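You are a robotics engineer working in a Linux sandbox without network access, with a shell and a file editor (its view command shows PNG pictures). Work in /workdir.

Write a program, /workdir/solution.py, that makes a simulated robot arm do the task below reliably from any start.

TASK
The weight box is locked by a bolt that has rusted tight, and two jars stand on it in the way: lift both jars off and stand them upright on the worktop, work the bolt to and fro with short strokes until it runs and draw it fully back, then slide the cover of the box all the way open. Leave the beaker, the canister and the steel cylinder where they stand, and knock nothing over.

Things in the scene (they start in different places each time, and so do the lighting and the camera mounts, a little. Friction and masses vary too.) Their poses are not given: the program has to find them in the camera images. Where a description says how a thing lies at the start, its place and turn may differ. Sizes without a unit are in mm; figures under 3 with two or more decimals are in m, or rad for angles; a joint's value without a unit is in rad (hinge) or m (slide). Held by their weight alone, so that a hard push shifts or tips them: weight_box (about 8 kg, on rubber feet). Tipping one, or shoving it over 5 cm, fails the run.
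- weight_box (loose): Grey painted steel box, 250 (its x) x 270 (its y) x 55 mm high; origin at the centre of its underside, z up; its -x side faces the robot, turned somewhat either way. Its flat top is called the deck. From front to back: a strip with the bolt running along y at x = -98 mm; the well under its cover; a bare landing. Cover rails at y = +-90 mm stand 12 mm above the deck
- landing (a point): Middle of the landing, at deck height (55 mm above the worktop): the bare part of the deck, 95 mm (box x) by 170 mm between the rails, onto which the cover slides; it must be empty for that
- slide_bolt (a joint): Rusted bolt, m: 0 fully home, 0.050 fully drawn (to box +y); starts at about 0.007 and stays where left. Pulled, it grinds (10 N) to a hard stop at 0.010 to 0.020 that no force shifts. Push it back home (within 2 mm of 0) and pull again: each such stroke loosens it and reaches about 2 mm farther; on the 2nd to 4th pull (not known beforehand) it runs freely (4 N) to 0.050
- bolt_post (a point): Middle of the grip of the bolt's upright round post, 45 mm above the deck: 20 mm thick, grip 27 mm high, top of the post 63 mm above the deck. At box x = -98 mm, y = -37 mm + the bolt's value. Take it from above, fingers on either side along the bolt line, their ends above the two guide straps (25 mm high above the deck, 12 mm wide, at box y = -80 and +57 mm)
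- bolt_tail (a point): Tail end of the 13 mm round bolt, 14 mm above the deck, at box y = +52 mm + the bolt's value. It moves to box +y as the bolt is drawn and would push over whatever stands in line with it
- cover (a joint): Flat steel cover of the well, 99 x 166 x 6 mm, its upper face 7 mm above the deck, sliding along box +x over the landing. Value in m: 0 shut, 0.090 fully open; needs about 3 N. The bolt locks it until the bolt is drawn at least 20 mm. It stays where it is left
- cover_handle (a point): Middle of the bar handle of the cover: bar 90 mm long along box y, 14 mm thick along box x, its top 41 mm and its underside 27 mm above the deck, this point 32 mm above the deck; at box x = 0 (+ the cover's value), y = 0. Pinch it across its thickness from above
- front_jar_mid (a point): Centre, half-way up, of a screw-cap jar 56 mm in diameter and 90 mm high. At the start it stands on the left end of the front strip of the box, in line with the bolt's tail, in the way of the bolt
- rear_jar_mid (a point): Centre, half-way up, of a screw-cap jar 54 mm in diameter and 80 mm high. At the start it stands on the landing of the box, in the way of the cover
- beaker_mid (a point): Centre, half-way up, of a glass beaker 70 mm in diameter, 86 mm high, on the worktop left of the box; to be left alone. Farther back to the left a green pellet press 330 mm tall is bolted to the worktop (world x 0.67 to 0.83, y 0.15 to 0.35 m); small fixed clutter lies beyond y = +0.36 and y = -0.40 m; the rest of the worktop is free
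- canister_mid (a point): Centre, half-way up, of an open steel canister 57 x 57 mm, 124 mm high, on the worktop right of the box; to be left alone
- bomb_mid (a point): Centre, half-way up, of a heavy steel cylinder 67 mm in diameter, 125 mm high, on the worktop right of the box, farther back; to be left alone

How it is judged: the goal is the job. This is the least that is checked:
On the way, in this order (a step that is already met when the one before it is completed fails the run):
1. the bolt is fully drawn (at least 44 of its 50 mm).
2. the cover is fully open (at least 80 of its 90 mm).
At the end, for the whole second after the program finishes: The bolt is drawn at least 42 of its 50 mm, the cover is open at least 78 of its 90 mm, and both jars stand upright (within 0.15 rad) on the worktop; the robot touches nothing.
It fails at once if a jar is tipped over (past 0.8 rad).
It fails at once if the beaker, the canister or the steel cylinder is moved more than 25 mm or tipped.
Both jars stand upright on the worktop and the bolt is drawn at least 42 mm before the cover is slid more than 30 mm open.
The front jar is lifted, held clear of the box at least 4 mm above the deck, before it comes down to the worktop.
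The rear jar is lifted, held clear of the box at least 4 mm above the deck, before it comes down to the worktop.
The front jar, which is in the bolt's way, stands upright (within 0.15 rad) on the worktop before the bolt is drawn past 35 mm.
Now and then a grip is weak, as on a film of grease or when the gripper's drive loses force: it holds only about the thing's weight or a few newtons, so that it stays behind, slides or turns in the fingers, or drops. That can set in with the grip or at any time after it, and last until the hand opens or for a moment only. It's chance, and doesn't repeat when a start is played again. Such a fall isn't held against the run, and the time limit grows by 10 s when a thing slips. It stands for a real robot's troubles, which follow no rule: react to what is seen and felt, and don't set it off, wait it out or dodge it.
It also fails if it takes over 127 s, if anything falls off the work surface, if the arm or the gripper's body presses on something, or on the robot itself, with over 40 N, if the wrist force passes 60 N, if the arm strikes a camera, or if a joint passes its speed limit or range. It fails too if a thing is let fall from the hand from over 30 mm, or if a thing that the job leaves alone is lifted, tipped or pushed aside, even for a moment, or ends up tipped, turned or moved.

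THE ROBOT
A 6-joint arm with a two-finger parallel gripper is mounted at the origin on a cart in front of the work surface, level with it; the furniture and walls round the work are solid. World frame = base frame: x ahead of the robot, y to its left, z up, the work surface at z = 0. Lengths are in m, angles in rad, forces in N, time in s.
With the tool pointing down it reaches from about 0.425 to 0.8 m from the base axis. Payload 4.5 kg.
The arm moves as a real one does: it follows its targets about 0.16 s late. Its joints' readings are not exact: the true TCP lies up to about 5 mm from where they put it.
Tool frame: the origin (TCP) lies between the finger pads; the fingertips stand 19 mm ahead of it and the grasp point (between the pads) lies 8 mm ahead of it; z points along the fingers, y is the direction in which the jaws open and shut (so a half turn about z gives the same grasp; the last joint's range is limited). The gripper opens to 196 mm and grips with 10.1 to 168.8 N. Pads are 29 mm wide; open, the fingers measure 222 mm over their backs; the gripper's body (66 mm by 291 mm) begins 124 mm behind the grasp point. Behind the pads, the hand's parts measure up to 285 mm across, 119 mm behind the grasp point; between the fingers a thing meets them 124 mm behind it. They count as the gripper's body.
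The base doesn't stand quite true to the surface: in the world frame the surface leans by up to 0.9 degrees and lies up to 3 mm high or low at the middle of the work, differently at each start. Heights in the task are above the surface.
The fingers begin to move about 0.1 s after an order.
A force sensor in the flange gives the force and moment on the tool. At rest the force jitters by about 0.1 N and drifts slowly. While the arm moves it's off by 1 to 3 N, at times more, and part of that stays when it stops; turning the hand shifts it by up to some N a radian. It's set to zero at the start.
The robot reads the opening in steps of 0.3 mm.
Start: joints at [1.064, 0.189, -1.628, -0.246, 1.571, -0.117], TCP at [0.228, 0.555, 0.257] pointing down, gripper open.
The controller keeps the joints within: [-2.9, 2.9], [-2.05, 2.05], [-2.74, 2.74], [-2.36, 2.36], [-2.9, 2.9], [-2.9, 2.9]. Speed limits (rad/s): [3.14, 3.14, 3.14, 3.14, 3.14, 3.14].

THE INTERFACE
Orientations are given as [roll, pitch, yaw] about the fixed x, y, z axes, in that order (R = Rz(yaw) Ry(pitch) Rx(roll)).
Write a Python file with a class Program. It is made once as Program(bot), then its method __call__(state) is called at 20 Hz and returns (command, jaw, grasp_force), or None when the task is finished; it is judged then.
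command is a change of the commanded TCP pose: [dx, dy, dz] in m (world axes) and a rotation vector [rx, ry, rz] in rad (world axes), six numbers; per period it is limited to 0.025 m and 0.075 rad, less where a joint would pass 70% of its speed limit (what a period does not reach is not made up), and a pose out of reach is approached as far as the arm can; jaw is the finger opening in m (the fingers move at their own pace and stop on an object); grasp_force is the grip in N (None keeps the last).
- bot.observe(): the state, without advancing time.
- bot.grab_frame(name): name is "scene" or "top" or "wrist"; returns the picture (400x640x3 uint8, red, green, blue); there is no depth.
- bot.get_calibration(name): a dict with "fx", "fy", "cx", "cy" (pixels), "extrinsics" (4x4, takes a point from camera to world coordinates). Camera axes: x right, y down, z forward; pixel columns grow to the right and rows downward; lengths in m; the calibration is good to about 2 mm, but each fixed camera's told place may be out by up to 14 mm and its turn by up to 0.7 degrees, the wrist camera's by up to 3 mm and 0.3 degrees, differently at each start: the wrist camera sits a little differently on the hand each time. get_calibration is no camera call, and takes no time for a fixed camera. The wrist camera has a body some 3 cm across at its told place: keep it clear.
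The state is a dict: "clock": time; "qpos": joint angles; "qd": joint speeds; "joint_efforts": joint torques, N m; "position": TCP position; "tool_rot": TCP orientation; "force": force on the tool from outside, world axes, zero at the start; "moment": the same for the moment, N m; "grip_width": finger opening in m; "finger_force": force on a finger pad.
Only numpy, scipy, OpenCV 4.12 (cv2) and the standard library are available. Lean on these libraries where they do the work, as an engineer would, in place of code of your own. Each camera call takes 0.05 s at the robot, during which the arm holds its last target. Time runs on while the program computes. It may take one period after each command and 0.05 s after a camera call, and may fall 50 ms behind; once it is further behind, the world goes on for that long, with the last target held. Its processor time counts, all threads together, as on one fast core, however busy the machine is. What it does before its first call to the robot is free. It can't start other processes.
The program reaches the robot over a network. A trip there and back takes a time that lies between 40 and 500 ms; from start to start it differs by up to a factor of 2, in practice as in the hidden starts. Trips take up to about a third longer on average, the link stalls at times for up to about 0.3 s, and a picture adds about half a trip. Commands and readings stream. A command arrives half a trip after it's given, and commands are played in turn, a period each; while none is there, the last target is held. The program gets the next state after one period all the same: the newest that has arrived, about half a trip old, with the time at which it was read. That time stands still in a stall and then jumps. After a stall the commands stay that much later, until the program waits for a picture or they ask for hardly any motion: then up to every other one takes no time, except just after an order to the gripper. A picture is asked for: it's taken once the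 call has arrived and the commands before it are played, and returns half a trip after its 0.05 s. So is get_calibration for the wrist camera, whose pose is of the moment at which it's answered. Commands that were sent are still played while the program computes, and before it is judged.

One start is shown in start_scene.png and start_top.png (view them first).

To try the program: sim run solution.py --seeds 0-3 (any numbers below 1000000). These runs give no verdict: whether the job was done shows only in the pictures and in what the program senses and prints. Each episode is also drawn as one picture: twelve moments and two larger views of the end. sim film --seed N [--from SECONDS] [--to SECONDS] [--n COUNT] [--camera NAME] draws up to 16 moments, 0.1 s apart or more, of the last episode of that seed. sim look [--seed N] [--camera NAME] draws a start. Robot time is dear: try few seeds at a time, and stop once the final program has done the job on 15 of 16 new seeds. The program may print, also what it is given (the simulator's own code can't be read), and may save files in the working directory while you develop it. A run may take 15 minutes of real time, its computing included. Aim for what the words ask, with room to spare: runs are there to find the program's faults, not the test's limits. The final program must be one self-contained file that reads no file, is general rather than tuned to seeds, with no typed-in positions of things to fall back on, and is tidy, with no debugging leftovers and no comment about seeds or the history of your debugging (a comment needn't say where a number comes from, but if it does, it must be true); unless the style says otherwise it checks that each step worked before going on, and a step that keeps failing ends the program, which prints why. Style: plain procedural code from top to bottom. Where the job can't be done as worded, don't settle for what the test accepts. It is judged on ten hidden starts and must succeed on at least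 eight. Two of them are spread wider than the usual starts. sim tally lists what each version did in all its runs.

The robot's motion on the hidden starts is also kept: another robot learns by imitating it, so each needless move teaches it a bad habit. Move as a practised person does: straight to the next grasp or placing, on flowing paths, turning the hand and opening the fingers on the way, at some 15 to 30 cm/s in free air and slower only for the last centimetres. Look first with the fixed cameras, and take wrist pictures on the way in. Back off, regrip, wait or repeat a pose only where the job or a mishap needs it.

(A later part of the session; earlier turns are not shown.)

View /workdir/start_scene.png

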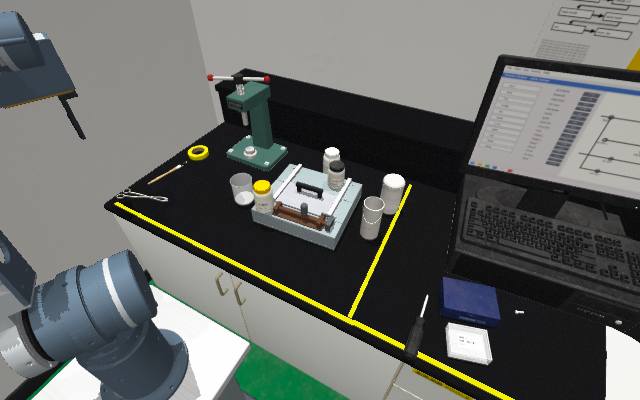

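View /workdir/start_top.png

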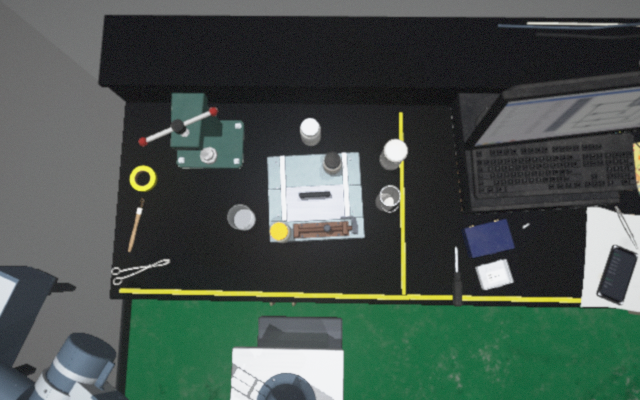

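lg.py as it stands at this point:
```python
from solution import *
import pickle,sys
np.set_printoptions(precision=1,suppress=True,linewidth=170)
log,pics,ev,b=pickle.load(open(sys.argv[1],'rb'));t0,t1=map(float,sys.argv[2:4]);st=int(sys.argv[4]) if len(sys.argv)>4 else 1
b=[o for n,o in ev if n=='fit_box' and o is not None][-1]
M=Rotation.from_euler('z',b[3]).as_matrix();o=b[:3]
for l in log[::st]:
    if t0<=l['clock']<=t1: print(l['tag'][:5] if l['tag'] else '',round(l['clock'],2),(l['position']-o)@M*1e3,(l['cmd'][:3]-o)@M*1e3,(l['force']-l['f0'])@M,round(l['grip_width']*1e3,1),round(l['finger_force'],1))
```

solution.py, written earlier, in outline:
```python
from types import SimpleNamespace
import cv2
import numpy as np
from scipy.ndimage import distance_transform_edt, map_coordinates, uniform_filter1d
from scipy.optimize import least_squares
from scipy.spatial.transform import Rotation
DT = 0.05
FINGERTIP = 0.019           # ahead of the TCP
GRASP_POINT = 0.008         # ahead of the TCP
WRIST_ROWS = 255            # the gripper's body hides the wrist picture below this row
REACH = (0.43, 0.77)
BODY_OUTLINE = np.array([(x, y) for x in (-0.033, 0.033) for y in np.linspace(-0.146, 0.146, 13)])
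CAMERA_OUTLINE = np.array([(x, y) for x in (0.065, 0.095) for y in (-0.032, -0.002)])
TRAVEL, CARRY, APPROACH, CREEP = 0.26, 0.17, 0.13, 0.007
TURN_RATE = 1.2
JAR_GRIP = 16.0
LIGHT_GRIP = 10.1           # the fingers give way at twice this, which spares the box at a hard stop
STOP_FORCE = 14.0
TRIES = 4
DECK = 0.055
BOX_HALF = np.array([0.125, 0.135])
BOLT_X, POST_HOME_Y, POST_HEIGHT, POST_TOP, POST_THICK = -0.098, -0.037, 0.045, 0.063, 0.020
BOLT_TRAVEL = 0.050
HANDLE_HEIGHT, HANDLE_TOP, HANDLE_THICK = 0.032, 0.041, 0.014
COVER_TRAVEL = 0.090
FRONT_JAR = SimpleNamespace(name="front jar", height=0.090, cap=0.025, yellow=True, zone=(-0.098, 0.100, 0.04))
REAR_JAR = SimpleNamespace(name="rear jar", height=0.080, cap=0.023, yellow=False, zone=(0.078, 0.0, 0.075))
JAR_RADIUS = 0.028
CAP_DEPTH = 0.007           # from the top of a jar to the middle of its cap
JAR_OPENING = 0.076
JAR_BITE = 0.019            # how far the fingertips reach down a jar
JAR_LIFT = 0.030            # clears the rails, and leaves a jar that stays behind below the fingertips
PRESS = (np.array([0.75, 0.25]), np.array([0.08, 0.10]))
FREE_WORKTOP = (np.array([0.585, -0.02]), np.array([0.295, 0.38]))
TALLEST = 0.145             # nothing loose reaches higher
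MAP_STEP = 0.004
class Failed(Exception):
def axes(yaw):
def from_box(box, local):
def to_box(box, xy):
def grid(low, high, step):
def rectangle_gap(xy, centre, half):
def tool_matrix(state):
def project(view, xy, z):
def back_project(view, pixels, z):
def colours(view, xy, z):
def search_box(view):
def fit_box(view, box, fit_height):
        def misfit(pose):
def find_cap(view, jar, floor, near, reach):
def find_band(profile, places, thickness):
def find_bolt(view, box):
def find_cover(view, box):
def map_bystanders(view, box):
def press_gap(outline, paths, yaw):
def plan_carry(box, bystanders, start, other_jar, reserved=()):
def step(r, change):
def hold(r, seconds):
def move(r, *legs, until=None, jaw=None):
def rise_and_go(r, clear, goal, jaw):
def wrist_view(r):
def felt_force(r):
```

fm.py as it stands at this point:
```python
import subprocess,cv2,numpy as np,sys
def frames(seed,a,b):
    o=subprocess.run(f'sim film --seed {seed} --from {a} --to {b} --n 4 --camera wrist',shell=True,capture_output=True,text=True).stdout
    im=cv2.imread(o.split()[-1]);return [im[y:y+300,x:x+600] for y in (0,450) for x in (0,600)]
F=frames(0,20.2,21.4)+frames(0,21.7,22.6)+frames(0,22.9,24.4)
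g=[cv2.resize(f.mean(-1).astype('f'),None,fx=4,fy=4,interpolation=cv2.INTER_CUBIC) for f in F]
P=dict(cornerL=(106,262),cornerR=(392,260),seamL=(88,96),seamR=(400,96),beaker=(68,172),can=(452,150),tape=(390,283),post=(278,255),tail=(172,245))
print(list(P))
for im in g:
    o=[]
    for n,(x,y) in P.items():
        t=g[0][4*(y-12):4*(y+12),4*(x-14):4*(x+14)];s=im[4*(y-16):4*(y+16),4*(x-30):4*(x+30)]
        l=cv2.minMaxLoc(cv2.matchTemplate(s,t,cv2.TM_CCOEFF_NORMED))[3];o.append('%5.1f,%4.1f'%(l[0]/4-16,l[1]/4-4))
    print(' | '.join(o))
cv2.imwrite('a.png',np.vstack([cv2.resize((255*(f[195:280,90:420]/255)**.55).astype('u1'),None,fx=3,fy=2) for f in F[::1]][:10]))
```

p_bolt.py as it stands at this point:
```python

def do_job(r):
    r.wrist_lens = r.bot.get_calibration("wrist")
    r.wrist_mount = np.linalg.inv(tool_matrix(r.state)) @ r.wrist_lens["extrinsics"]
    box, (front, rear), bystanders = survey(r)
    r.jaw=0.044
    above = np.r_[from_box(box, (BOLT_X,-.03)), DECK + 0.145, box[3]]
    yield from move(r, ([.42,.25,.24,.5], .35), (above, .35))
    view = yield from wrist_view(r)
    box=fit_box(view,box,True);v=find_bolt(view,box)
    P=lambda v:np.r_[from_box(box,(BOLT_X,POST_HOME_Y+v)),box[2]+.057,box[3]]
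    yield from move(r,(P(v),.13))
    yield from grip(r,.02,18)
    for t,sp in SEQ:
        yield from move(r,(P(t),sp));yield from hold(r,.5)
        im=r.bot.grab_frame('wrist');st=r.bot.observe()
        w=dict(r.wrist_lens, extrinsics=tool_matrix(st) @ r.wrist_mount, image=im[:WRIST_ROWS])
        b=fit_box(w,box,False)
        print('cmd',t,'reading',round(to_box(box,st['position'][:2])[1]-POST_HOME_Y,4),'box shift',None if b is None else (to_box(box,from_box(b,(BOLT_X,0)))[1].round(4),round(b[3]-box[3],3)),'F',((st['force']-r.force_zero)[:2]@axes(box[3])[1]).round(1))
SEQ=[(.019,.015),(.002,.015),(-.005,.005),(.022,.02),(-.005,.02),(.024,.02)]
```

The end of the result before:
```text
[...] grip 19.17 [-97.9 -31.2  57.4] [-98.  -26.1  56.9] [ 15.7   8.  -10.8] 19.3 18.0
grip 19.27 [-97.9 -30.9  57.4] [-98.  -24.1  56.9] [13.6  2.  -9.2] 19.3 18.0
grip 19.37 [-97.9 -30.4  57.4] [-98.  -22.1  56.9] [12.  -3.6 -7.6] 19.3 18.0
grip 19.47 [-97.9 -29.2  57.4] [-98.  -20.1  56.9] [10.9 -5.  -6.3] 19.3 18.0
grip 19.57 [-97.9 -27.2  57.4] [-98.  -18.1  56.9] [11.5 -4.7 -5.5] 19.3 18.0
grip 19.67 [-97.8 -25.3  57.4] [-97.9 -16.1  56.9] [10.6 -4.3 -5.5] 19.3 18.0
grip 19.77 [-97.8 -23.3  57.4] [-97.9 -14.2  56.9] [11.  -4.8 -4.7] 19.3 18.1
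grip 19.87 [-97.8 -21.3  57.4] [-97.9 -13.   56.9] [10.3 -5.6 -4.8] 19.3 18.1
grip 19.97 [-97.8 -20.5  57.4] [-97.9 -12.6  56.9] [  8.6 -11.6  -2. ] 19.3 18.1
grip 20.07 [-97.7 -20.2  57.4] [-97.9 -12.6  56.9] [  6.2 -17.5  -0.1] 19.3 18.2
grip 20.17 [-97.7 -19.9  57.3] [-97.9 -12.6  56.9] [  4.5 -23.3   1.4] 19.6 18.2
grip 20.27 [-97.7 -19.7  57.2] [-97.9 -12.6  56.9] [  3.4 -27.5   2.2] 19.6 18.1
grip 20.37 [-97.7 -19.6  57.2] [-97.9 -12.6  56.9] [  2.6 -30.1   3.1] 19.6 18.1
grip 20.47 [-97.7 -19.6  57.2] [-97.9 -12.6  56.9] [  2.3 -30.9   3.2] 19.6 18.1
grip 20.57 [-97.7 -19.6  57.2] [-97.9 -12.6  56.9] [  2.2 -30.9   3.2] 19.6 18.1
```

```bash
cd /workdir; python3 - <<'E'
import re
s=open('fm.py').read()
s=s.replace("F=frames(0,20.2,21.4)+frames(0,21.7,22.6)+frames(0,22.9,24.4)","F=frames(1,22.7,24.3)+frames(1,25.3,26.3)+frames(1,27.2,29.3)").replace("beaker=(68,172),can=(452,150)","beaker=(100,200),can=(465,225)").replace("[:10]))","[:12]));cv2.imwrite('b.png',np.vstack([np.hstack([F[0],F[3]]),np.hstack([F[7],F[11]])]))")
open('fm.py','w').write(s)
E
python3 fm.py
```

View /workdir/a.png

View /workdir/b.png

```text
['cornerL', 'cornerR', 'seamL', 'seamR', 'beaker', 'can', 'tape', 'post', 'tail']
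  0.0, 0.0 |   0.0, 0.0 |   0.0, 0.0 |   0.0, 0.0 |   0.0, 0.0 |   0.0, 0.0 |   0.0, 0.0 |   0.0, 0.0 |   0.0, 0.0
  1.0, 0.0 |   1.2, 0.0 |   1.0, 0.0 |   1.2, 0.0 |   1.0, 0.0 |   1.5, 0.0 |   1.0, 0.0 |   0.0, 0.0 |   1.0, 0.0
  4.8, 0.0 |   4.8,-0.5 |   4.8, 0.0 |   5.0, 0.0 |   4.8, 0.0 |   5.2,-0.2 |   0.0, 0.0 |   0.0, 0.0 |   4.5, 0.0
  7.0, 0.0 |   7.0,-0.8 |   7.0,-0.2 |   7.8, 0.0 |   7.2, 0.0 |   8.0,-0.5 |   5.0, 0.0 |   3.0,-0.2 |   7.0, 0.0
 -9.0, 0.0 |  -8.8, 0.2 |  -9.5, 0.0 |  -9.2, 0.0 |  -9.2, 0.0 |  -9.8,-0.2 |  -7.0,-0.2 |   0.0, 0.0 |  -9.8, 0.0
 -9.5, 0.2 |  -9.5, 0.8 | -10.0, 0.2 | -10.0, 0.8 | -10.0, 0.0 | -10.5, 0.2 |  -7.0,-0.2 |   0.0, 0.2 | -11.0, 0.0
-10.5, 0.8 | -10.2, 1.8 | -10.5, 0.8 | -10.8, 1.0 | -10.8, 0.5 | -11.0, 1.5 |  -7.0,-0.2 |  -0.2, 1.5 | -12.0, 0.8
-11.2, 1.0 | -11.0, 2.5 | -11.2, 1.2 | -11.5, 1.8 | -11.5, 1.0 | -11.8, 2.0 |  -7.8, 0.0 |   1.2,-1.8 | -13.0, 0.8
  5.5, 1.2 |   6.0, 2.0 |   6.2, 1.2 |   7.0, 1.0 |   5.8, 1.0 |   7.2, 2.0 |   0.0, 0.0 |  -0.2, 2.0 |   4.8, 0.8
  9.0, 1.0 |   9.2, 1.2 |   9.8, 0.8 |  10.2, 1.0 |   9.2, 1.0 |  11.0, 1.2 |   0.0, 0.0 |   0.0, 1.0 |   4.5, 0.2
  4.0, 0.0 |   4.5, 1.0 |   4.8,-0.8 |   5.5, 1.0 |   4.2, 0.0 |   6.8, 0.8 |   0.0, 0.0 |   0.0, 0.5 |   4.5, 0.0
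 -7.5, 0.5 |  -7.0, 2.8 |  -6.5, 0.2 |  -6.2, 2.0 |  -7.5, 0.2 |  -5.8, 1.5 |  -3.8, 0.0 |   3.5,-2.0 |  -8.8, 0.5
```

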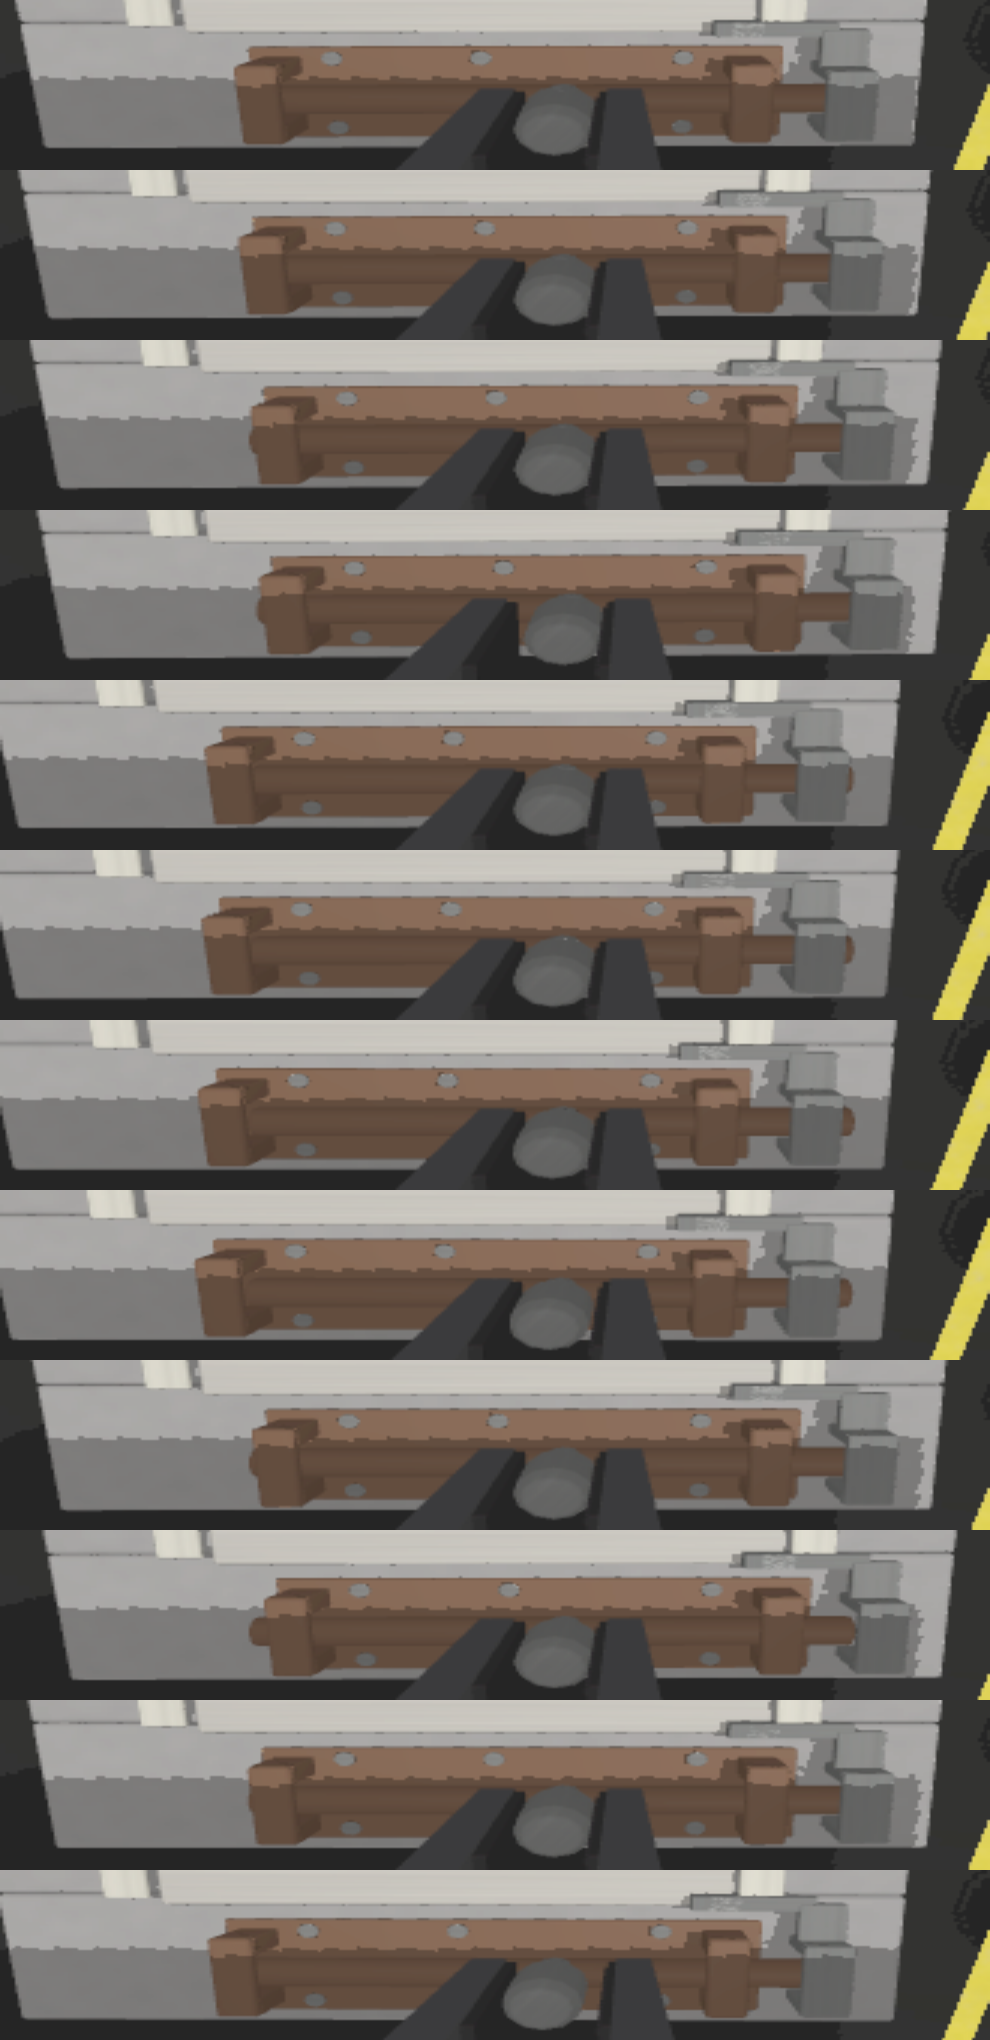

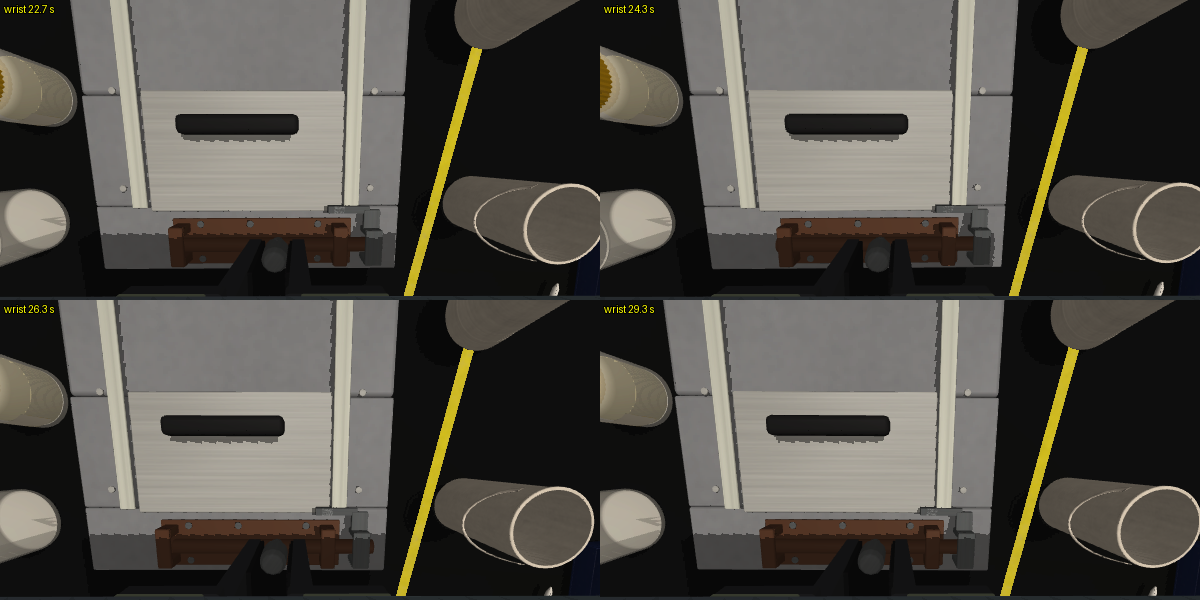

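```bash
cd /workdir; python3 - <<'E'
s=open('p_bolt.py').read()
s=s[:s.index("    yield from grip(r,.02,18)")]+'''    r.jaw=0.022;r.grip_force=10.1
    yield from hold(r,.4)
    for t,sp in SEQ:
        yield from move(r,(P(t),sp));yield from hold(r,.35)
SEQ=[(.025,.06),(-.008,.06),(.026,.06),(-.008,.06),(.028,.06),(-.008,.06),(.028,.06),(.007,.06)]
'''
open('p_bolt2.py','w').write(s)
E
cat > st.py <<'E'
from solution import *
import pickle,sys
W,H=900,300;ims=[]
for f in sys.argv[1:]:
    log,pics,ev,b=pickle.load(open(f,'rb'));b=[o for n,o in ev if n=='fit_box' and o is not None][-1]
    im=np.full((H,W,3),255,'u1');pts=[]
    for l in log:
        q=to_box(b,l['position'][:2])
        if l['position'][2]<b[2]+.062 and abs(q[0]+.098)<.01 and l['grip_width']<.043:
            F=-(l['force']-l['f0'])[:2]@axes(b[3])[1];v=q[1]-POST_HOME_Y-np.sign(F)*(l['grip_width']-.0196)/2
            pts.append((int(150+v*13000),int(150-F*5)))
    for v in range(-10,56,5): cv2.line(im,(150+v*13,0),(150+v*13,H),(220,220,220));cv2.putText(im,str(v),(150+v*13,H-5),0,.4,0)
    for F in (-20,-10,0,10,20): cv2.line(im,(0,150-F*5),(W,150-F*5),(220,220,220))
    for i in range(len(pts)-1): cv2.line(im,pts[i],pts[i+1],[int(c) for c in cv2.applyColorMap(np.uint8([[255*i/len(pts)]]),cv2.COLORMAP_TURBO)[0,0]],1,cv2.LINE_AA)
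    cv2.putText(im,f,(600,20),0,.5,0);ims.append(im)
cv2.imwrite('a.png',np.vstack(ims))
E
(cat solution.py p_bolt2.py; echo TOUCH=0; cat dbg_tail.py) > dbg.py; sim run dbg.py --seeds 0,2,3 | grep -v 'fit_box\|find_' | tee o.txt; python3 st.py $(grep -o 'data/r.*pkl' o.txt) data/r20062375.pkl
```

View /workdir/a.png

```text
seed 0: ran (17.29 s, 0.08 s of it while the program computed)
  peaks (forces smoothed over 0.04 s; joint_speed as a share of its limit): {'wrist_N': 28.88, 'joint_speed': 0.26}
  printed:
    data/r20386311.pkl
seed 2: ran (16.82 s, 0.1 s of it while the program computed)
  peaks (forces smoothed over 0.04 s; joint_speed as a share of its limit): {'wrist_N': 27.91, 'joint_speed': 0.23}
  printed:
    data/r20385575.pkl
seed 3: ran (16.64 s, 0.08 s of it while the program computed)
  peaks (forces smoothed over 0.04 s; joint_speed as a share of its limit): {'wrist_N': 26.73, 'joint_speed': 0.24}
  printed:
    data/r20385784.pkl
seed 0 drawn, picture: /workdir/pics/film_20_0.png
seed 2 drawn, picture: /workdir/pics/film_20_2.png
seed 3 drawn, picture: /workdir/pics/film_20_3.png
3 run
```

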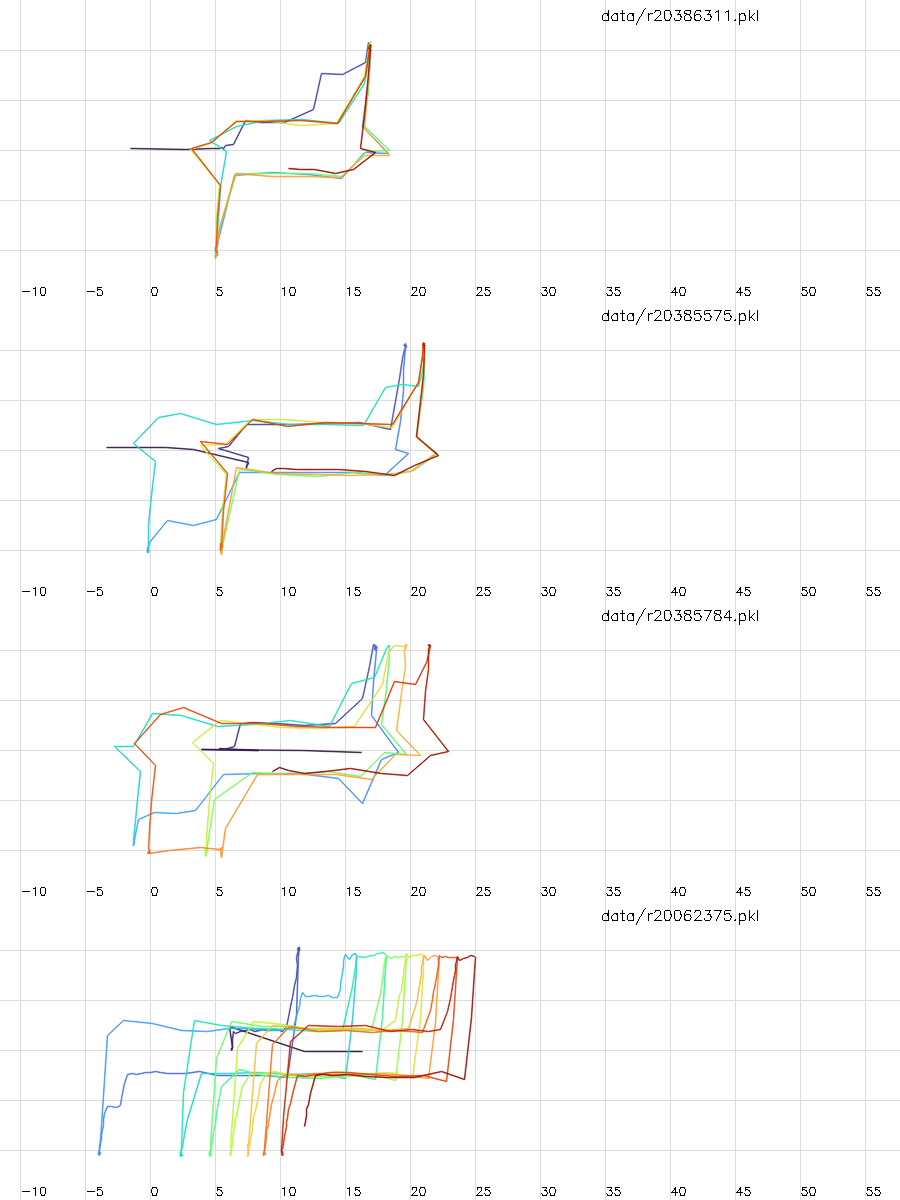

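```bash
cd /workdir; python3 lg.py data/r20385784.pkl 5 15 | awk '{$1="";print}' | sed 's/  */ /g'
```

```text
 5.04 [-97.6 -30.3 57.9] [-98. -29.4 57. ] [0.4 0. 0.1] 23.0 0.0
 5.09 [-97.6 -30.3 57.8] [-98. -28. 57.] [ 0.5 -0.2 0.3] 22.4 0.0
 5.14 [-97.6 -30.2 57.8] [-98. -26.2 57. ] [ 0.4 -0.1 0.3] 22.1 0.0
 5.19 [-97.7 -30.2 57.7] [-98. -23.8 57. ] [ 0.5 -0.1 0.3] 22.1 0.0
 5.24 [-97.7 -30.2 57.7] [-98. -21.2 57. ] [ 0.5 -0.1 0.2] 22.1 0.0
 5.29 [-97.7 -30.1 57.7] [-98. -18.7 57. ] [ 0.6 -0.2 -0. ] 22.1 0.0
 5.34 [-97.7 -29.8 57.6] [-98. -16.3 57. ] [ 0.2 -0.4 0.1] 22.1 0.0
 5.39 [-97.8 -29.3 57.5] [-98. -14.5 57. ] [ 0.4 -0.6 0.3] 22.1 0.0
 5.44 [-97.8 -28.8 57.5] [-98. -13.1 57. ] [ 1.1 -5.3 0.3] 22.1 2.1
 5.49 [-97.8 -27.8 57.5] [-98. -12.4 57. ] [ 1. -5.6 0.7] 22.1 2.2
 5.54 [-97.7 -26. 57.4] [-98. -12.1 57. ] [-0. -5.3 3. ] 22.1 2.2
 5.59 [-97.7 -23.9 57.3] [-98. -12. 57.] [-0.5 -5. 3.8] 22.1 2.2
 5.64 [-97.7 -21.5 57.4] [-98. -12. 57.] [-0.3 -5.2 4. ] 22.1 2.2
 5.69 [-97.8 -19.4 57.4] [-98. -12. 57.] [ -0.5 -10.3 3.8] 22.1 6.0
 5.74 [-97.9 -18.9 57.6] [-98. -12. 57.] [ 4.7 -16.8 -2.9] 22.1 8.4
 5.79 [-98. -18.4 57.6] [-98. -12. 57.] [ 7.8 -21.1 -7.3] 22.4 10.2
 5.84 [-98. -17.6 57.6] [-98. -12. 57.] [ 7.9 -21. -7.3] 23.6 10.1
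 5.89 [-98. -16.9 57.6] [-98. -12. 57.] [ 7.6 -20. -7.1] 25.2 10.1
 5.94 [-98. -16.5 57.6] [-98. -12. 57.] [ 8. -20.3 -7.2] 25.8 10.1
 5.99 [-98. -16.2 57.6] [-98. -12.1 57. ] [ 7.5 -20.5 -7.1] 26.4 10.1
 6.04 [-98. -16.1 57.6] [-98. -12.4 57. ] [ 7.7 -20.8 -6.9] 26.7 10.1
 6.09 [-98. -16.1 57.6] [-98. -13.2 57. ] [ 7.7 -20.7 -7. ] 26.7 10.1
 6.14 [-97.9 -16. 57.6] [-98. -14.6 57. ] [ 7.9 -20.8 -7.2] 26.7 10.1
 6.19 [-97.9 -16. 57.6] [-98. -16.5 57. ] [ 8.1 -20.6 -6.9] 26.7 10.1
 6.24 [-98. -16. 57.6] [-98. -18.9 57. ] [ 7.8 -20.8 -6.9] 26.7 10.1
 6.29 [-97.9 -16. 57.6] [-98. -21.6 57. ] [ 7.8 -20.5 -7.1] 26.7 10.1
 6.34 [-98. -16. 57.6] [-98. -24.4 57. ] [ 7.9 -20.8 -7. ] 26.7 10.1
 6.39 [-97.9 -16. 57.6] [-98. -27.1 57. ] [ 7.9 -19.9 -7.1] 26.7 10.0
 6.44 [-98. -16.4 57.6] [-98. -29.9 57. ] [ 8.9 -20. -7.5] 26.1 10.0
 6.49 [-98. -17.2 57.6] [-98. -32.6 57. ] [ 10.2 -20. -8.2] 24.3 10.0
 6.54 [-98. -18.1 57.6] [-98. -35.4 57. ] [ 8.8 -13.7 -6.4] 23.0 6.9
 6.59 [-97.9 -18.6 57.6] [-98. -38.1 57. ] [ 5.2 -6.9 -2.7] 22.4 3.6
 6.64 [-97.9 -19.1 57.6] [-98. -40.5 57. ] [1.1 0.5 0.3] 22.1 0.3
 6.69 [-98. -20.4 57.4] [-98. -42.4 57. ] [ 0.3 1.8 -0.5] 22.1 0.0
 6.74 [-98. -21.9 57.2] [-98. -43.8 57. ] [-1.6 10.7 2.8] 22.1 4.9
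 6.79 [-98. -23.7 57.2] [-98. -44.6 57. ] [-1.7 5.7 2.2] 22.1 2.5
 6.84 [-98. -26.8 57.2] [-98. -44.9 57. ] [-1.4 4.6 0.5] 22.1 2.2
 6.89 [-98. -29.6 57.2] [-98. -45. 57.] [-0.9 4.8 0.3] 22.1 2.3
 6.94 [-98. -32.6 57.2] [-98. -45. 57.] [-0.9 5. 0.4] 22.1 2.2
 6.99 [-97.9 -34.7 57.1] [-98. -45. 57.] [-1.9 12.1 2.8] 22.1 6.0
 7.04 [-97.9 -36.2 57.1] [-98. -45. 57.] [-4. 12.6 5.2] 22.1 6.7
 7.09 [-97.9 -37.9 57.1] [-98. -45. 57.] [-3.4 12.5 5.3] 22.1 6.4
 7.14 [-97.8 -39.1 57.1] [-98. -45. 57.] [-3.9 13.9 4.5] 22.1 7.5
 7.19 [-97.8 -39.4 57. ] [-98. -45. 57.] [-6.1 16.8 7.5] 22.1 8.5
 7.24 [-97.8 -39.4 57. ] [-98. -45. 57.] [-6.5 18.1 8.6] 22.1 9.1
 7.29 [-97.8 -39.5 56.9] [-98. -44.9 57. ] [-7.3 18.4 9. ] 22.1 9.3
 7.34 [-97.8 -39.5 56.9] [-98. -44.6 57. ] [-7.2 18.8 9.5] 22.1 9.4
 7.39 [-97.8 -39.5 56.9] [-98. -43.8 57. ] [-7.2 19. 9.5] 22.1 9.5
 7.44 [-97.8 -39.5 56.9] [-98. -42.4 57. ] [-7.4 19.2 9.3] 22.1 9.5
 7.49 [-97.8 -39.5 56.9] [-98. -40.3 57. ] [-7.4 18.9 9.4] 22.1 9.5
 7.54 [-97.8 -39.5 56.9] [-98. -37.8 57. ] [-7.3 19.1 9.5] 22.1 9.5
 7.59 [-97.8 -39.5 56.9] [-98. -35.1 57. ] [-7.4 18.9 9.3] 22.1 9.5
 7.64 [-97.8 -39.5 56.9] [-98. -32.2 57. ] [-7.5 19. 9.2] 22.1 9.5
 7.69 [-97.8 -39.5 57. ] [-98. -29.4 57. ] [-7.5 18.2 9.1] 22.1 9.2
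 7.74 [-97.8 -39.4 56.9] [-98. -26.6 57. ] [-6.7 14. 8.6] 22.1 7.2
 7.79 [-97.8 -39.2 57. ] [-98. -23.7 57. ] [-5. 10. 7.8] 22.1 5.2
 7.84 [-97.9 -38.9 57. ] [-98. -20.9 57. ] [-1.2 4.3 4.1] 22.1 2.4
 7.89 [-97.9 -38.5 57. ] [-98. -18.2 57. ] [ 0.3 -0.7 0.2] 22.1 0.0
 7.94 [-97.9 -37.1 57. ] [-98. -15.7 57. ] [ 0.1 -0.8 0.2] 22.1 0.0
 7.99 [-98. -35.5 57.1] [-98. -13.6 57. ] [ 2.2 -7.3 -3.4] 22.1 3.1
 8.04 [-98. -33.4 57.2] [-98. -12.2 57. ] [ 3.2 -7. -4.4] 22.1 3.2
 8.09 [-98. -30.6 57.2] [-98. -11.4 57. ] [ 2.7 -4.7 -2.6] 22.1 2.2
 8.14 [-98. -27.8 57.2] [-98. -11.1 57. ] [ 1.9 -5.1 -2.4] 22.1 2.2
 8.19 [-98. -25. 57.2] [-98. -11. 57.] [ 1.8 -5.8 -2.9] 22.1 2.2
 8.24 [-98. -22. 57.2] [-98. -11. 57.] [ 1.3 -4.8 -2.6] 22.1 2.2
 8.29 [-98.1 -20.3 57.3] [-98. -11. 57.] [ 4.6 -13.2 -7.1] 22.1 6.4
 8.34 [-98.1 -18.5 57.3] [-98. -11. 57.] [ 5.8 -14.5 -8.4] 22.1 6.8
 8.39 [-98.2 -17.5 57.4] [-98. -11. 57.] [ 8.7 -20.4 -12. ] 22.1 9.7
 8.44 [-98.2 -17. 57.4] [-98. -11. 57.] [ 10.8 -21. -14.3] 22.7 10.2
 8.49 [-98.2 -16.3 57.4] [-98. -11. 57.] [ 10.2 -20.7 -14.2] 24.3 10.1
 8.54 [-98.2 -15.8 57.4] [-98. -11. 57.] [ 10.1 -20.8 -13.9] 25.2 10.1
 8.59 [-98.2 -15.6 57.4] [-98. -11.1 57. ] [ 10.2 -20.7 -14.1] 25.8 10.1
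 8.64 [-98.2 -15.4 57.4] [-98. -11.4 57. ] [ 9.8 -20.7 -13.9] 26.1 10.1
 8.69 [-98.2 -15.4 57.4] [-98. -12.2 57. ] [ 10.1 -20.6 -14. ] 26.1 10.1
 8.74 [-98.2 -15.3 57.4] [-98. -13.6 57. ] [ 10.2 -20.6 -14. ] 26.1 10.1
 8.79 [-98.2 -15.3 57.4] [-98. -15.7 57. ] [ 10.3 -20.6 -14. ] 26.1 10.1
 8.84 [-98.2 -15.3 57.4] [-98. -18.2 57. ] [ 9.9 -20.8 -14.1] 26.1 10.1
 8.89 [-98.2 -15.3 57.4] [-98. -20.9 57. ] [ 10.3 -20.7 -14.2] 26.1 10.1
 8.94 [-98.2 -15.3 57.4] [-98. -23.7 57. ] [ 10.1 -20.7 -14. ] 26.1 10.1
 8.99 [-98.2 -15.3 57.4] [-98. -26.6 57. ] [ 10.3 -19.9 -14. ] 26.1 10.0
 9.04 [-98.3 -15.7 57.4] [-98. -29.4 57. ] [ 10.9 -19.6 -14.1] 25.5 10.0
 9.09 [-98.3 -16.6 57.4] [-98. -32.2 57. ] [ 10.4 -18.6 -12.9] 23.6 9.1
 9.14 [-98.3 -17.3 57.4] [-98. -35.1 57. ] [ 6.9 -12.1 -8.8] 22.7 5.9
 9.19 [-98.2 -17.8 57.4] [-98. -37.8 57. ] [ 2.2 -5.2 -4.4] 22.4 2.6
 9.24 [-98.1 -18.5 57.4] [-98. -40.3 57. ] [ 0.1 0.8 -0.2] 22.1 0.0
 9.29 [-97.9 -20.2 57.6] [-98. -42.4 57. ] [-0.1 0.6 0. ] 22.1 0.0
 9.34 [-97.9 -22.1 57.6] [-98. -43.8 57. ] [-0.5 5.3 -0.7] 22.1 2.2
 9.39 [-97.9 -24.6 57.6] [-98. -44.6 57. ] [-0.7 4.4 -1. ] 22.1 2.2
 9.44 [-97.8 -27.4 57.5] [-98. -44.9 57. ] [-1. 4.8 -0.5] 22.1 2.2
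 9.49 [-97.8 -30.4 57.5] [-98. -45. 57.] [-0.7 4.5 0.1] 22.1 2.3
 9.54 [-97.8 -33.3 57.5] [-98. -45. 57.] [-1.4 9.9 0.8] 22.1 6.7
 9.59 [-97.6 -33.9 57.3] [-98. -45. 57.] [-8.1 20.4 9.5] 22.1 10.3
 9.64 [-97.6 -35.1 57.2] [-98. -45. 57.] [-9.4 21.2 10.9] 24.3 10.2
 9.69 [-97.6 -36.7 57.2] [-98. -45. 57.] [-8.5 19.6 10.1] 27.7 10.1
 9.74 [-97.6 -38. 57.2] [-98. -45. 57.] [-7.9 19.6 9.8] 30.2 10.1
 9.79 [-97.6 -38.8 57.2] [-98. -45. 57.] [-8.2 20.3 9.5] 32.0 10.1
 9.84 [-97.6 -39.3 57.2] [-98. -45. 57.] [-7.9 20. 9.4] 33.0 10.1
 9.89 [-97.6 -39.6 57.2] [-98. -44.9 57. ] [-7.9 20.1 9.4] 33.6 10.1
 9.94 [-97.6 -39.8 57.2] [-98. -44.6 57. ] [-7.8 20.2 9.7] 33.9 10.1
 9.99 [-97.6 -39.8 57.2] [-98. -43.8 57. ] [-7.9 20.3 9. ] 33.9 10.1
 10.04 [-97.6 -39.9 57.2] [-98. -42.4 57. ] [-7.8 20.5 9.3] 33.9 10.1
 10.09 [-97.6 -39.9 57.1] [-98. -40.4 57. ] [-7.8 20.4 9.5] 33.9 10.1
 10.14 [-97.5 -39.9 57.2] [-98. -38. 57.] [-8. 20.4 9.5] 33.9 10.1
 10.19 [-97.6 -39.9 57.2] [-98. -35.3 57. ] [-7.9 20.5 9.4] 33.9 10.1
 10.24 [-97.6 -39.9 57.2] [-98. -32.5 57. ] [-7.5 20.4 9.3] 33.9 10.1
 10.29 [-97.5 -39.9 57.2] [-98. -29.8 57. ] [-7.8 19.6 9.4] 33.9 10.0
 10.34 [-97.5 -39.5 57.2] [-98. -27. 57.] [-9.7 19.6 9.9] 33.3 10.1
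 10.39 [-97.5 -38.7 57.1] [-98. -24.2 57. ] [-12.3 20. 12. ] 31.7 10.1
 10.44 [-97.4 -37.3 57. ] [-98. -21.5 57. ] [-13.4 19.2 13.3] 28.9 10.1
 10.49 [-97.3 -35.5 57. ] [-98. -18.7 57. ] [-11.3 17.7 12.8] 25.2 8.9
 10.54 [-97.4 -34.3 57.1] [-98. -16. 57.] [-5.1 10.1 8.1] 23.3 5.1
 10.59 [-97.4 -33.5 57.2] [-98. -13.6 57. ] [-1.3 2.6 2.1] 22.4 1.5
 10.64 [-97.5 -32.5 57.3] [-98. -11.6 57. ] [-0. -1.5 -0.6] 22.1 0.0
 10.69 [-97.6 -30.4 57.4] [-98. -10.2 57. ] [ 0.6 -5.8 -0.7] 22.1 2.5
 10.74 [-97.6 -28.4 57.5] [-98. -9.4 57. ] [ 3.1 -5.3 -3.7] 22.1 2.3
 10.79 [-97.7 -25.6 57.5] [-98. -9.1 57. ] [ 2.5 -4.6 -3.4] 22.1 2.2
 10.84 [-97.7 -22.8 57.5] [-98. -9. 57.] [ 3.2 -4.3 -3.7] 22.1 2.2
 10.89 [-97.7 -20. 57.5] [-98. -9. 57.] [ 3.1 -4.7 -3.5] 22.1 2.2
 10.94 [-97.7 -17.8 57.6] [-98. -9. 57.] [ 5. -13. -5.2] 22.1 7.1
 10.99 [-97.9 -17.4 57.7] [-98. -9. 57.] [ 10.9 -19.6 -13.2] 22.1 9.6
 11.04 [-98. -16.8 57.7] [-98. -9. 57.] [ 9.1 -20.9 -12.7] 22.4 10.1
 11.09 [-98.1 -15.9 57.6] [-98. -9. 57.] [ 6. -20.7 -10. ] 23.0 10.1
 11.14 [-98.2 -15.2 57.6] [-98. -9. 57.] [ 6.8 -20.6 -10.3] 23.9 10.1
 11.19 [-98.2 -14.7 57.6] [-98. -9. 57.] [ 6.9 -20.2 -10. ] 24.9 10.1
 11.24 [-98.2 -14.5 57.6] [-98. -9.1 57. ] [ 6.7 -20.7 -10.1] 25.5 10.1
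 11.29 [-98.2 -14.3 57.6] [-98. -9.4 57. ] [ 6.7 -20.7 -10.2] 25.8 10.1
 11.34 [-98.2 -14.2 57.6] [-98. -10.3 57. ] [ 6.8 -21. -10.3] 25.8 10.1
 11.39 [-98.2 -14.2 57.6] [-98. -11.8 57. ] [ 6.8 -21.1 -10.2] 25.8 10.1
 11.44 [-98.2 -14.2 57.6] [-98. -13.9 57. ] [ 6.9 -20.9 -10.6] 25.8 10.1
 11.49 [-98.2 -14.2 57.6] [-98. -16.6 57. ] [ 6.8 -21.1 -10.2] 25.8 10.1
 11.54 [-98.2 -14.2 57.6] [-98. -19.5 57. ] [ 6.8 -21.1 -10.3] 25.8 10.1
 11.59 [-98.2 -14.2 57.6] [-98. -22.5 57. ] [ 6.7 -21. -10.4] 25.8 10.1
 11.64 [-98.2 -14.2 57.6] [-98. -25.5 57. ] [ 6.9 -20.2 -10.4] 25.8 10.0
 11.69 [-98.2 -14.6 57.6] [-98. -28.5 57. ] [ 8.1 -19.9 -10.7] 25.2 10.0
 11.74 [-98.3 -15.5 57.6] [-98. -31.5 57. ] [ 9.3 -16.7 -10.8] 23.3 8.2
 11.79 [-98.2 -16.1 57.6] [-98. -34.5 57. ] [ 6. -11.3 -7.7] 22.7 5.6
 11.84 [-98.1 -16.6 57.6] [-98. -37.4 57. ] [ 1.8 -3.8 -4.4] 22.4 2.1
 11.89 [-98. -17.4 57.6] [-98. -40.1 57. ] [ 1. 1.1 -0.5] 22.1 0.0
 11.94 [-97.8 -19.4 57.8] [-98. -42.2 57. ] [0.5 0.9 0. ] 22.1 0.8
 11.99 [-97.8 -21.2 57.7] [-98. -43.7 57. ] [-0.1 6. -0.2] 22.1 2.3
 12.04 [-97.8 -23.9 57.7] [-98. -44.6 57. ] [-0.9 4.9 0.2] 22.1 2.2
 12.09 [-97.8 -26.9 57.7] [-98. -44.9 57. ] [-1. 4.8 0.7] 22.1 2.3
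 12.14 [-97.7 -30. 57.6] [-98. -45. 57.] [-1.3 4.9 1.7] 22.1 2.3
 12.19 [-97.7 -32.4 57.5] [-98. -45. 57.] [-4.7 15.8 5.8] 22.1 8.7
 12.24 [-97.6 -33. 57.3] [-98. -45. 57.] [-10.4 21.6 13.3] 22.7 10.4
 12.29 [-97.5 -34.8 57.3] [-98. -45. 57.] [-10.3 20.2 13. ] 26.1 10.1
 12.34 [-97.5 -36.7 57.3] [-98. -45. 57.] [-9.8 19.4 11.9] 29.9 10.1
 12.39 [-97.5 -38. 57.3] [-98. -45. 57.] [-9.2 19.9 11.6] 32.3 9.8
 12.44 [-97.5 -38.9 57.3] [-98. -45. 57.] [-9.3 19.5 11.6] 31.1 10.0
 12.49 [-97.5 -39.4 57.3] [-98. -45. 57.] [-9.3 20. 11.9] 27.4 10.1
 12.54 [-97.5 -39.7 57.2] [-98. -44.9 57. ] [-9.7 20.7 12.3] 24.9 10.1
 12.59 [-97.5 -39.8 57.3] [-98. -44.6 57. ] [-9.9 20.6 11.5] 25.2 10.1
 12.64 [-97.5 -39.9 57.2] [-98. -43.7 57. ] [-9.5 20.2 11.8] 25.2 10.1
 12.69 [-97.5 -40. 57.2] [-98. -42.2 57. ] [-9.8 20.6 11.9] 25.2 10.1
 12.74 [-97.5 -40. 57.2] [-98. -40.1 57. ] [-9.9 20.5 11.9] 25.5 10.1
 12.79 [-97.5 -40. 57.2] [-98. -37.4 57. ] [-9.7 20.4 12.1] 25.5 10.1
 12.84 [-97.5 -40. 57.2] [-98. -34.5 57. ] [-9.8 20.7 11.8] 25.5 10.1
 12.89 [-97.5 -40. 57.2] [-98. -31.5 57. ] [-9.8 20.2 11.7] 25.5 10.1
 12.94 [-97.5 -40. 57.2] [-98. -28.5 57. ] [-9.6 19.9 11.9] 25.5 10.1
 12.99 [-97.5 -39.6 57.2] [-98. -25.5 57. ] [-11.5 19.8 12.7] 24.6 10.1
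 13.04 [-97.4 -38.8 57.2] [-98. -22.5 57. ] [-9.5 16.1 10.4] 23.0 8.0
 13.09 [-97.4 -38.3 57.2] [-98. -19.5 57. ] [-5.5 10.3 7.7] 22.4 5.2
 13.14 [-97.5 -37.8 57.3] [-98. -16.6 57. ] [-0.8 3.1 2.4] 22.1 1.7
 13.19 [-97.6 -37. 57.4] [-98. -13.9 57. ] [ 0.5 -1.3 -0.5] 22.1 0.0
 13.24 [-97.6 -34.9 57.4] [-98. -11.8 57. ] [ 0.5 -7. -0.8] 22.1 4.1
 13.29 [-97.7 -33.2 57.5] [-98. -10.3 57. ] [ 3. -8.5 -4.5] 22.1 3.2
 13.34 [-97.7 -30.3 57.5] [-98. -9.4 57. ] [ 2.7 -5.3 -1.8] 22.1 2.3
 13.39 [-97.7 -27.3 57.5] [-98. -9.1 57. ] [ 2.9 -5.2 -2.6] 22.1 2.2
 13.44 [-97.7 -24.3 57.5] [-98. -9. 57.] [ 2.9 -4.8 -2.4] 22.1 2.2
 13.49 [-97.8 -21.4 57.5] [-98. -9. 57.] [ 3.5 -4.6 -2.2] 22.1 2.2
 13.54 [-97.8 -18.4 57.5] [-98. -9. 57.] [ 1.8 -4.4 -3.1] 22.1 3.3
 13.59 [-97.8 -16.9 57.6] [-98. -9. 57.] [ 5.7 -13.6 -8.1] 22.1 6.4
 13.64 [-97.8 -15.3 57.6] [-98. -9. 57.] [ 6.6 -13.2 -7. ] 22.1 6.4
 13.69 [-97.8 -14.5 57.7] [-98. -9. 57.] [ 7.9 -17.4 -9.4] 22.1 8.5
 13.74 [-97.9 -14.3 57.7] [-98. -9. 57.] [ 10. -19.9 -11.8] 22.1 9.6
 13.79 [-97.9 -14.2 57.7] [-98. -9. 57.] [ 10.8 -20.9 -12.8] 22.1 10.1
 13.84 [-97.9 -14. 57.7] [-98. -9.1 57. ] [ 11. -20.9 -13.3] 22.4 10.1
 13.89 [-97.9 -13.9 57.7] [-98. -9.4 57. ] [ 11. -20.9 -13.1] 22.7 10.1
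 13.94 [-97.9 -13.9 57.7] [-98. -10.3 57. ] [ 10.7 -20.9 -13. ] 22.7 10.1
 13.99 [-97.9 -13.8 57.7] [-98. -11.8 57. ] [ 10.9 -21. -12.7] 23.0 10.1
 14.04 [-97.9 -13.8 57.7] [-98. -13.9 57. ] [ 10.9 -21. -12.9] 23.0 10.1
 14.09 [-97.9 -13.8 57.7] [-98. -16.6 57. ] [ 10.6 -20.8 -12.9] 23.0 10.1
 14.14 [-97.9 -13.8 57.7] [-98. -19.5 57. ] [ 10.9 -20.9 -12.9] 23.0 10.1
 14.19 [-97.9 -13.8 57.7] [-98. -22.4 57. ] [ 10.8 -20.7 -12.9] 23.0 10.1
 14.24 [-97.9 -13.8 57.7] [-98. -25.1 57. ] [ 10.9 -20.1 -13.2] 23.0 10.0
 14.29 [-97.9 -14.2 57.7] [-98. -27.2 57. ] [ 9.1 -16. -10.5] 22.4 7.8
 14.34 [-97.9 -14.4 57.7] [-98. -28.7 57. ] [ 6.6 -11.7 -8.5] 22.4 5.9
 14.39 [-97.8 -14.7 57.7] [-98. -29.6 57. ] [ 2.4 -6. -4.9] 22.1 2.9
 14.44 [-97.7 -15.2 57.6] [-98. -29.9 57. ] [ 0.3 0.2 -0.6] 22.1 0.1
 14.49 [-97.7 -16.6 57.6] [-98. -30. 57.] [ 1. 1.1 -0.3] 22.1 0.0
 14.54 [-97.8 -18.4 57.6] [-98. -30. 57.] [ 0.8 5.1 -1.2] 22.1 2.2
 14.59 [-97.8 -20.5 57.6] [-98. -30. 57.] [ 1.5 4.6 -1.6] 22.1 2.2
 14.64 [-97.8 -22.8 57.6] [-98. -30. 57.] [ 1.1 3.8 -2.1] 22.1 2.1
 14.69 [-97.8 -24.8 57.6] [-98. -30. 57.] [ 0.8 4.2 -2. ] 22.1 2.1
 14.74 [-97.8 -26.4 57.6] [-98. -30. 57.] [ 0.6 4.8 -1.4] 22.1 2.1
 14.79 [-97.8 -27.6 57.6] [-98. -30. 57.] [ 0.9 4.1 -1.6] 22.1 2.0
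 14.84 [-97.8 -28.3 57.6] [-98. -30. 57.] [ 0.6 3.5 -1.6] 22.1 2.0
 14.89 [-97.7 -28.8 57.6] [-98. -30. 57.] [ 0.8 4.3 -1.1] 22.1 2.0
```

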